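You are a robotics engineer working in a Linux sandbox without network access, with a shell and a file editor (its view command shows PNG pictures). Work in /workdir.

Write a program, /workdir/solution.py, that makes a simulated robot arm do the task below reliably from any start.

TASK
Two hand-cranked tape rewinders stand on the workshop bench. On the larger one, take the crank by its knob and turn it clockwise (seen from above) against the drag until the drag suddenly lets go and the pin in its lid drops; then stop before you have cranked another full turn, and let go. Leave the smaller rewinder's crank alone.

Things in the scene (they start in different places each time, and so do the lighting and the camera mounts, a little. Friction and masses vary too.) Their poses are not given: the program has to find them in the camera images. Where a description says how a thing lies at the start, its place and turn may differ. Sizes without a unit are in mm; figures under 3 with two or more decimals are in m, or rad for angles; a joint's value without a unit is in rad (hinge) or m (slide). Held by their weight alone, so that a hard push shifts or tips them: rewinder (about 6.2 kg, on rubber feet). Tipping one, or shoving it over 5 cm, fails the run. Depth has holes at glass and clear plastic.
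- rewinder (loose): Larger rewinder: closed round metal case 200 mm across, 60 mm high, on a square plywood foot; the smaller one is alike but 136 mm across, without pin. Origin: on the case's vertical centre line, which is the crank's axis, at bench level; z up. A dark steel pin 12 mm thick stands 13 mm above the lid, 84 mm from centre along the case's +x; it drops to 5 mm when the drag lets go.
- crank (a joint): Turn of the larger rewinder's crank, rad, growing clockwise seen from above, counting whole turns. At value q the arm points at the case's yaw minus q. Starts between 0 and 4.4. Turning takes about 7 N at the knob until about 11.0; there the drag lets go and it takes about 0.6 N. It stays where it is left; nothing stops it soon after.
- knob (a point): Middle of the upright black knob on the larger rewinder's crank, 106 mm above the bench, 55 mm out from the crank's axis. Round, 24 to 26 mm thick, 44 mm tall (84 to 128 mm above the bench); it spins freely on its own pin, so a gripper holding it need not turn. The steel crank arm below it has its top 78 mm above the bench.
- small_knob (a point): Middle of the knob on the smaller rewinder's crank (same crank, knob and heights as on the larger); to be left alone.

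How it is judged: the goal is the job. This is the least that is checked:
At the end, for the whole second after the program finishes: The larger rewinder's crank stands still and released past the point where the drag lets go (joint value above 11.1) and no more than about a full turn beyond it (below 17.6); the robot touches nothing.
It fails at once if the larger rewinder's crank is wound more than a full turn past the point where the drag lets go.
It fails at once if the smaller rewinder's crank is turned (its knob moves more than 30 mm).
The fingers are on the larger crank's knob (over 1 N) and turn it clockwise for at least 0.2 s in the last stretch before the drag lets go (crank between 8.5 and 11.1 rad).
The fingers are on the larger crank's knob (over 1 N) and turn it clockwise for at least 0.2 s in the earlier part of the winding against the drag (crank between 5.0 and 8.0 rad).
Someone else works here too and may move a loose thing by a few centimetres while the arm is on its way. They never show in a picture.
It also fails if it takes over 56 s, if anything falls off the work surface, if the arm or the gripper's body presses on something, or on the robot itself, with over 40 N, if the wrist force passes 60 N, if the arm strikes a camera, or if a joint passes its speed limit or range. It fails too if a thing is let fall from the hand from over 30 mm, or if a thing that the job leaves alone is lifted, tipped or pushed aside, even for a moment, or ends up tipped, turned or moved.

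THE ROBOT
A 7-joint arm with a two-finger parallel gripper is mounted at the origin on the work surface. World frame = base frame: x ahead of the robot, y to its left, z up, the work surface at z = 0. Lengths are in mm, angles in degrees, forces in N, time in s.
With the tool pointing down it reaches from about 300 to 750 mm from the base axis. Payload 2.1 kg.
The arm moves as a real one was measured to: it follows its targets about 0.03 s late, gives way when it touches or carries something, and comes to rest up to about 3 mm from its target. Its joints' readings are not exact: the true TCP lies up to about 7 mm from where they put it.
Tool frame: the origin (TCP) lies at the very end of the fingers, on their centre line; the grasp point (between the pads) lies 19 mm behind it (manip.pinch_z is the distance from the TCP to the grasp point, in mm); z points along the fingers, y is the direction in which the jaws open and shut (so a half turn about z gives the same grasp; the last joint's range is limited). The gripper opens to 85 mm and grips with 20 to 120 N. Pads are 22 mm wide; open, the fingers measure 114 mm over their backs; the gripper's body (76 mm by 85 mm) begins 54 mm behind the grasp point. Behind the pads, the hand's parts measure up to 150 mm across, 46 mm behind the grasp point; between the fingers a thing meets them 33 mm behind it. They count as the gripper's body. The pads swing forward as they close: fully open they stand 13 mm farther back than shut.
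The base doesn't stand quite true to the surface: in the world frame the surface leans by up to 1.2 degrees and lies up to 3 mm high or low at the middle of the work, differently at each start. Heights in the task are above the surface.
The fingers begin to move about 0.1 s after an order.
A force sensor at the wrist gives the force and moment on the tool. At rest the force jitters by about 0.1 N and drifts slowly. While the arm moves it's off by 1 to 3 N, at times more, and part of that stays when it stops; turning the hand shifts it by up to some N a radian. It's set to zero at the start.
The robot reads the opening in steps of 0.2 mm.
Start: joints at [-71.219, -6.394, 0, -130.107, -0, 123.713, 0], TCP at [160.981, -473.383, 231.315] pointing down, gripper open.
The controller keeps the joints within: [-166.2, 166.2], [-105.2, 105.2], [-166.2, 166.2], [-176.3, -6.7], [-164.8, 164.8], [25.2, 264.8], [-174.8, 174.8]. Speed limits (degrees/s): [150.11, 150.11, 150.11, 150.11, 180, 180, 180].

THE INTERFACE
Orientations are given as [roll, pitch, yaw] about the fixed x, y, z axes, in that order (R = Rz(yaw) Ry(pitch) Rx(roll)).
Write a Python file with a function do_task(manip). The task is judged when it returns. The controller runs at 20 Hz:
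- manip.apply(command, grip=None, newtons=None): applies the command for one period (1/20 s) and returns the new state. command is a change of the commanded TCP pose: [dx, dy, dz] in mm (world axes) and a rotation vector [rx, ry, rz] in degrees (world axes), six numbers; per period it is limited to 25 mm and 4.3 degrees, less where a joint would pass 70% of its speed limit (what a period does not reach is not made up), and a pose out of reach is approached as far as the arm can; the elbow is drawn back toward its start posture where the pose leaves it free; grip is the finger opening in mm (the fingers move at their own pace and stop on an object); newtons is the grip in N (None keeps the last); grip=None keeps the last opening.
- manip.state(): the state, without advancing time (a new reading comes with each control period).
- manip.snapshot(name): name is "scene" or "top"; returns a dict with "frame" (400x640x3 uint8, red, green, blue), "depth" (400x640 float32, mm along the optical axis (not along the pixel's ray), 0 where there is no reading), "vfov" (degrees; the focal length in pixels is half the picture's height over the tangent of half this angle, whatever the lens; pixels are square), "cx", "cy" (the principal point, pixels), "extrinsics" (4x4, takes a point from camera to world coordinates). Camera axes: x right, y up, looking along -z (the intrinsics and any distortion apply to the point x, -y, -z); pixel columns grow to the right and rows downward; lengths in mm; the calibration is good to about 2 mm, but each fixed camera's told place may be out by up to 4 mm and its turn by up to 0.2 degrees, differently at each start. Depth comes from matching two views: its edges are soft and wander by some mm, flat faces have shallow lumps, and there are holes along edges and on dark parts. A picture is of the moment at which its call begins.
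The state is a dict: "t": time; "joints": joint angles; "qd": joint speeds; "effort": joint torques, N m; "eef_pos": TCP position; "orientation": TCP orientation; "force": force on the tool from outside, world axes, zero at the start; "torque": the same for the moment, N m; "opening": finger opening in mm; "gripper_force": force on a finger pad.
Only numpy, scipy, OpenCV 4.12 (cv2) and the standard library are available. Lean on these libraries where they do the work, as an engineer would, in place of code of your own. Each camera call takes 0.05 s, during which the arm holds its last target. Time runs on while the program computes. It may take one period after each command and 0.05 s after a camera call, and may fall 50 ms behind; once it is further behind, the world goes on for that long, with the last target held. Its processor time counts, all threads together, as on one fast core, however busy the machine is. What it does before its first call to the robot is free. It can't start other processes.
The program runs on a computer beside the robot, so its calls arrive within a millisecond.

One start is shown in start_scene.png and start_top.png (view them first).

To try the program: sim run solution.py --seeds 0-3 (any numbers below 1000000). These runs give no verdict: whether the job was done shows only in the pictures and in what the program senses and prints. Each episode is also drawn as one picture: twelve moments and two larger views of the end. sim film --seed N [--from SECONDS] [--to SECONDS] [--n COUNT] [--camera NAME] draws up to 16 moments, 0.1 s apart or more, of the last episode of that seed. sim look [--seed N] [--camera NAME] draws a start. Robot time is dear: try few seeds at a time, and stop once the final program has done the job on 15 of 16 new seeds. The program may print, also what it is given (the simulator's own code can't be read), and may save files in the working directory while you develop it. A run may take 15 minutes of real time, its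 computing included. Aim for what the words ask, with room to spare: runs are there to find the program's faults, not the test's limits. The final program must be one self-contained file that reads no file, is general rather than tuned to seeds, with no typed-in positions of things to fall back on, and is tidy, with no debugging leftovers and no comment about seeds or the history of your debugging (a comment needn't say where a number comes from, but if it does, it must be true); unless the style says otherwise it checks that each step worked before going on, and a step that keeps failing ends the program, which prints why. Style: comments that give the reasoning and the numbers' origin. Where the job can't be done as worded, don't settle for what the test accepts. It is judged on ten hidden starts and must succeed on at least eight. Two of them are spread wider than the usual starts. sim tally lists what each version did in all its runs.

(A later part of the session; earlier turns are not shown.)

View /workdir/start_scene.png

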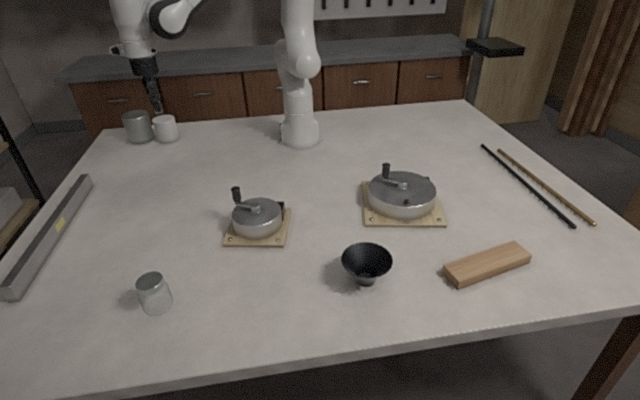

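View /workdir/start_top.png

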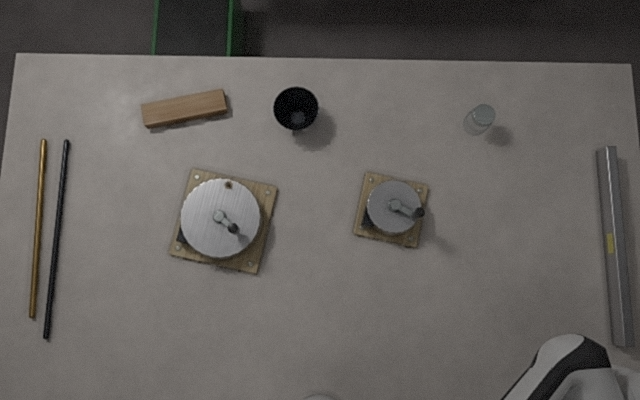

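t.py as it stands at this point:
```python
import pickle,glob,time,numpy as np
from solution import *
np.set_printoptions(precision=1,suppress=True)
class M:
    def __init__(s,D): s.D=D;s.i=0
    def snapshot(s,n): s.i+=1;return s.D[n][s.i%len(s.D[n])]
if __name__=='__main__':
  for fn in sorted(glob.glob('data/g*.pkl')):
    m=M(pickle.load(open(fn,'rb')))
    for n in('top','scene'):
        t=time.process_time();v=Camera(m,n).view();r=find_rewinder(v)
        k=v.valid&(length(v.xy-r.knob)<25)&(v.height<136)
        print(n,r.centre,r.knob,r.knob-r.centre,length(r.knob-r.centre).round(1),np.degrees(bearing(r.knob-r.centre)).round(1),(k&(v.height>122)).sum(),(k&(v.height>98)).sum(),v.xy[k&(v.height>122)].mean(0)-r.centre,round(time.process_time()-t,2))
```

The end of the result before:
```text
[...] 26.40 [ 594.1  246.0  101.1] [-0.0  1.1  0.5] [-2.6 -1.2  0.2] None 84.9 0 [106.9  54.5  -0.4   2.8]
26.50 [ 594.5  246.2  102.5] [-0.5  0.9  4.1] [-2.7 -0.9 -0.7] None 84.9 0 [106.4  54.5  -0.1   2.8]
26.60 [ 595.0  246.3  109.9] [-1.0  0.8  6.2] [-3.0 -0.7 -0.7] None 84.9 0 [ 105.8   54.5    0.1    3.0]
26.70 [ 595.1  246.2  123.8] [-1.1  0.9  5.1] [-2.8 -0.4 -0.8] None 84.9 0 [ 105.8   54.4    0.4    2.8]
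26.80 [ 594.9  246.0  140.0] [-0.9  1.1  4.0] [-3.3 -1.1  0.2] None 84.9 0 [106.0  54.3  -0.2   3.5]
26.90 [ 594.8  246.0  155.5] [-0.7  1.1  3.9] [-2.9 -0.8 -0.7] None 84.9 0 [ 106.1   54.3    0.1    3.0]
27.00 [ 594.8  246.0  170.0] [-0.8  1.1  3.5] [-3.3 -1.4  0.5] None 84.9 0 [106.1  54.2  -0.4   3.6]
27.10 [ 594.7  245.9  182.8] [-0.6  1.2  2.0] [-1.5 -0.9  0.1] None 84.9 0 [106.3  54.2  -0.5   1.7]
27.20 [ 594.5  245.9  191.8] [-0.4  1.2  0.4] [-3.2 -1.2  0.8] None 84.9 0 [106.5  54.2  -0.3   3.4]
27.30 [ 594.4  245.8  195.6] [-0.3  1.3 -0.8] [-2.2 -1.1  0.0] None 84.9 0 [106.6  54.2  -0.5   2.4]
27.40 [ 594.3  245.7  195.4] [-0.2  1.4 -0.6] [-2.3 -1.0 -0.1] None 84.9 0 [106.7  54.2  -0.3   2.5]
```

View /workdir/pics/film_8_0.png

```bash
cd /workdir; cat > t2.py <<'E'
from t import *
def pin(v,c):
    ring=v.valid&(abs(length(v.xy-c)-84)<8)&(abs(v.height-66)<14)
    P,H=v.xy[ring],v.height[ring];A=np.radians(np.arange(-180,180,2));out=[]
    for a in A:
        d=length(P-c-84*unit(a));i=d<6;o=(d>14)&(d<30)
        out.append(H[i].mean()-np.median(H[o]) if i.sum()>2 and o.sum()>10 else -9)
    return A,np.array(out)
for fn in sorted(glob.glob('data/g*.pkl')):
    m=M(pickle.load(open(fn,'rb')))
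    for n in('top','scene'):
        v=Camera(m,n).view();c=find_lid(v)
        k=v.valid&(abs(length(v.xy-c)-55)<25)&(v.height<136)
        o=[]
        for lo in(98,110,118):
            d=np.median(v.xy[k&(v.height>lo)],0)-c;o+=[d]
        A,b=pin(v,c);i=b.argmax();far=abs(np.angle(np.exp(1j*(A-A[i]))))>.25
        print(n,*o,'pin',np.degrees(A[i]).round(),b[i].round(1),b[far].max().round(1))
ims=[]
for k in(330925,336003):
    L,S,N=pickle.load(open(f'data/r{k}.pkl','rb'))
    P=np.array([l[3]['eef_pos'][:2] for l in L if l[3]['gripper_force']>40]);f=least_squares(lambda p:length(P-p[:2])-p[2],[*P.mean(0),55])
    print(k,f.x,f.fun.std(),P[0]-f.x[:2])
    sc=[s[2] for s in S if s[1]=='scene'];row=[]
    for fr in(sc[1:4],sc[4:7],sc[-3:]):
        v=Camera(M({'scene':fr}),'scene').view();c=find_lid(v);A,b=pin(v,c)
        if fr[0] is sc[1]: i=b.argmax()
        print(c,np.degrees(A[i]),b[i-2:i+3])
        y,x=np.unravel_index((length(v.xy-c)+abs(v.height-60)).argmin(),v.valid.shape);sl=np.s_[y-50:y+50,x-55:x+55]
        h=cv2.applyColorMap(np.clip((v.height-50)*8,0,255).astype('u1'),cv2.COLORMAP_TURBO);h[~v.valid]=255
        row.append(cv2.resize(np.vstack([fr[0]['frame'][sl][...,::-1],h[sl]]),None,fx=4,fy=4,interpolation=0))
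    ims.append(np.hstack(row))
cv2.imwrite('a.png',np.vstack(ims))
E
python3 t2.py
```

View /workdir/a.png

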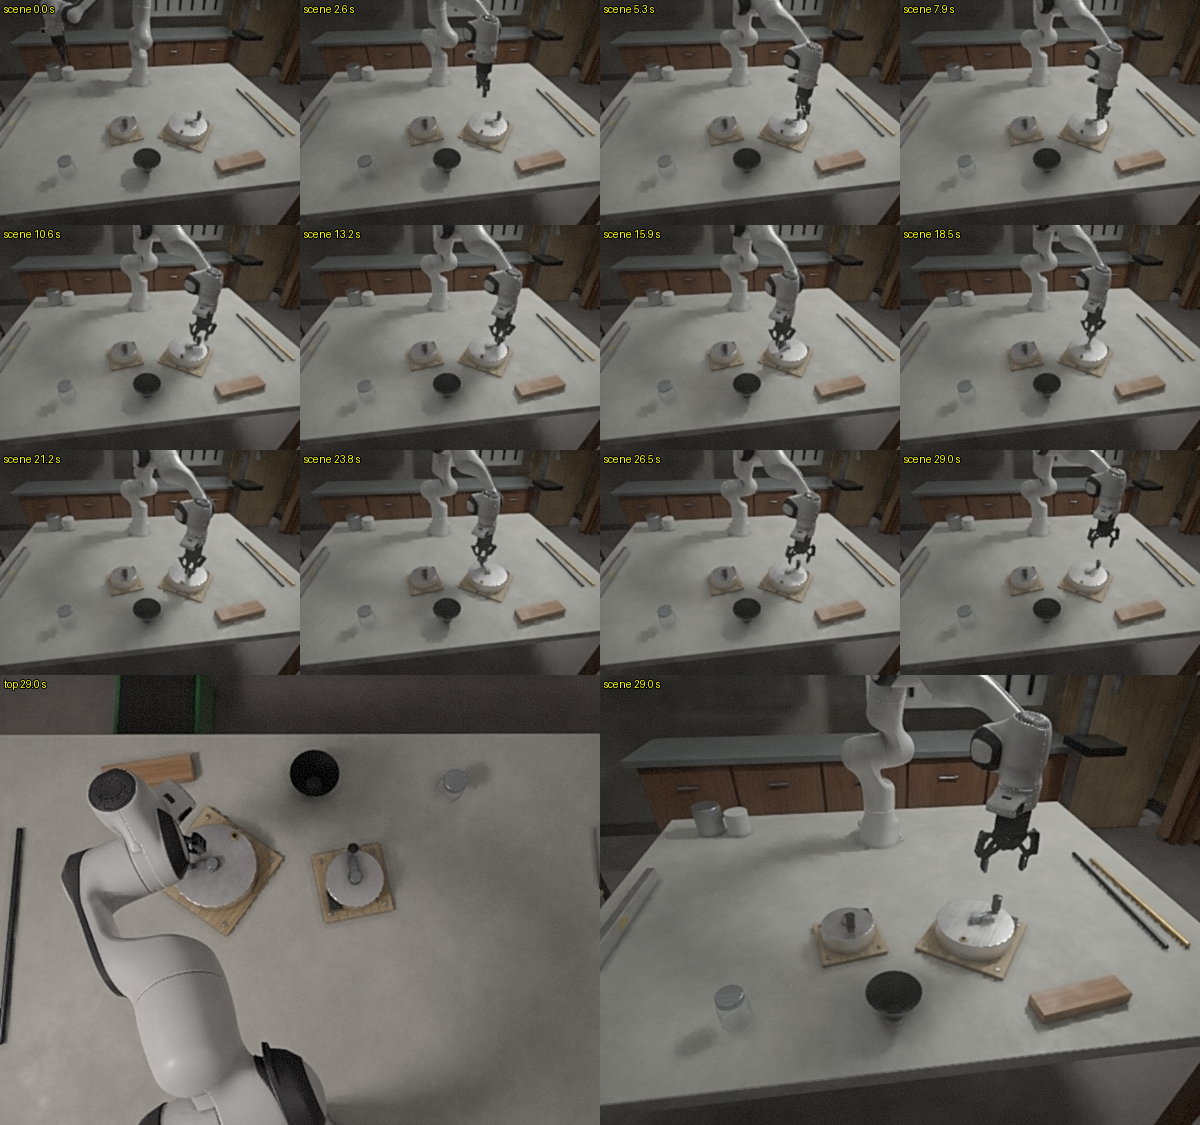

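```text
top [ 42.  -33.6] [ 42.  -33.3] [ 42.2 -33.3] pin -36.0 9.2 8.5
scene [ 44.9 -33.5] [ 44.7 -32.2] [ 44.3 -31.5] pin -8.0 5.7 3.9
top [-49.4  22.5] [-50.8  22.5] [-50.9  22.5] pin -42.0 8.4 1.6
scene [-43.3  20.7] [-44.4  21.1] [-44.4  22.2] pin 162.0 10.0 7.9
top [ 6.  52.7] [ 6.1 52.8] [ 5.9 52.8] pin -28.0 10.0 2.0
scene [12.8 51.3] [11.7 51.3] [11.3 51.3] pin -28.0 8.8 6.0
top [-54.2 -16.1] [-54.3 -16.3] [-54.5 -16.2] pin -26.0 8.9 1.7
scene [-47.8 -18.1] [-47.9 -17.6] [-48.6 -17.4] pin -28.0 6.4 5.2
top [ 0.3 51.9] [ 0.1 51.9] [ 0.1 52.6] pin -34.0 7.2 6.5
scene [ 5.4 52.8] [ 4.7 53.1] [ 3.7 53. ] pin -38.0 7.7 6.8
top [54.5  4.5] [54.5  4.5] [54.4  4.6] pin 10.0 8.0 6.8
scene [60.5  3.6] [60.3  3.6] [60.   3.6] pin 10.0 7.1 1.8
330925 [604.  191.6  55.2] 0.137024322121943 [ 0.7 55.3]
[602.5 195. ] -38.0 [2.5 5.8 7.4 7.3 6.4]
[603.5 195.1] -38.0 [3.1 5.9 7.1 6.9 6. ]
[602.8 195.1] -38.0 [0.7 2.4 3.2 4.2 4.1]
336003 [ 543.4 -235.2   55.1] 0.09026669681748999 [54.9  5. ]
[ 545.5 -228.5] 12.000000000000002 [6.2 7.3 7.8 6.9 4.2]
[ 545.2 -228.8] 12.000000000000002 [6.3 7.  7.3 6.7 5.1]
[ 544.9 -228.7] 12.000000000000002 [3.3 4.3 4.6 4.3 3.2]
```

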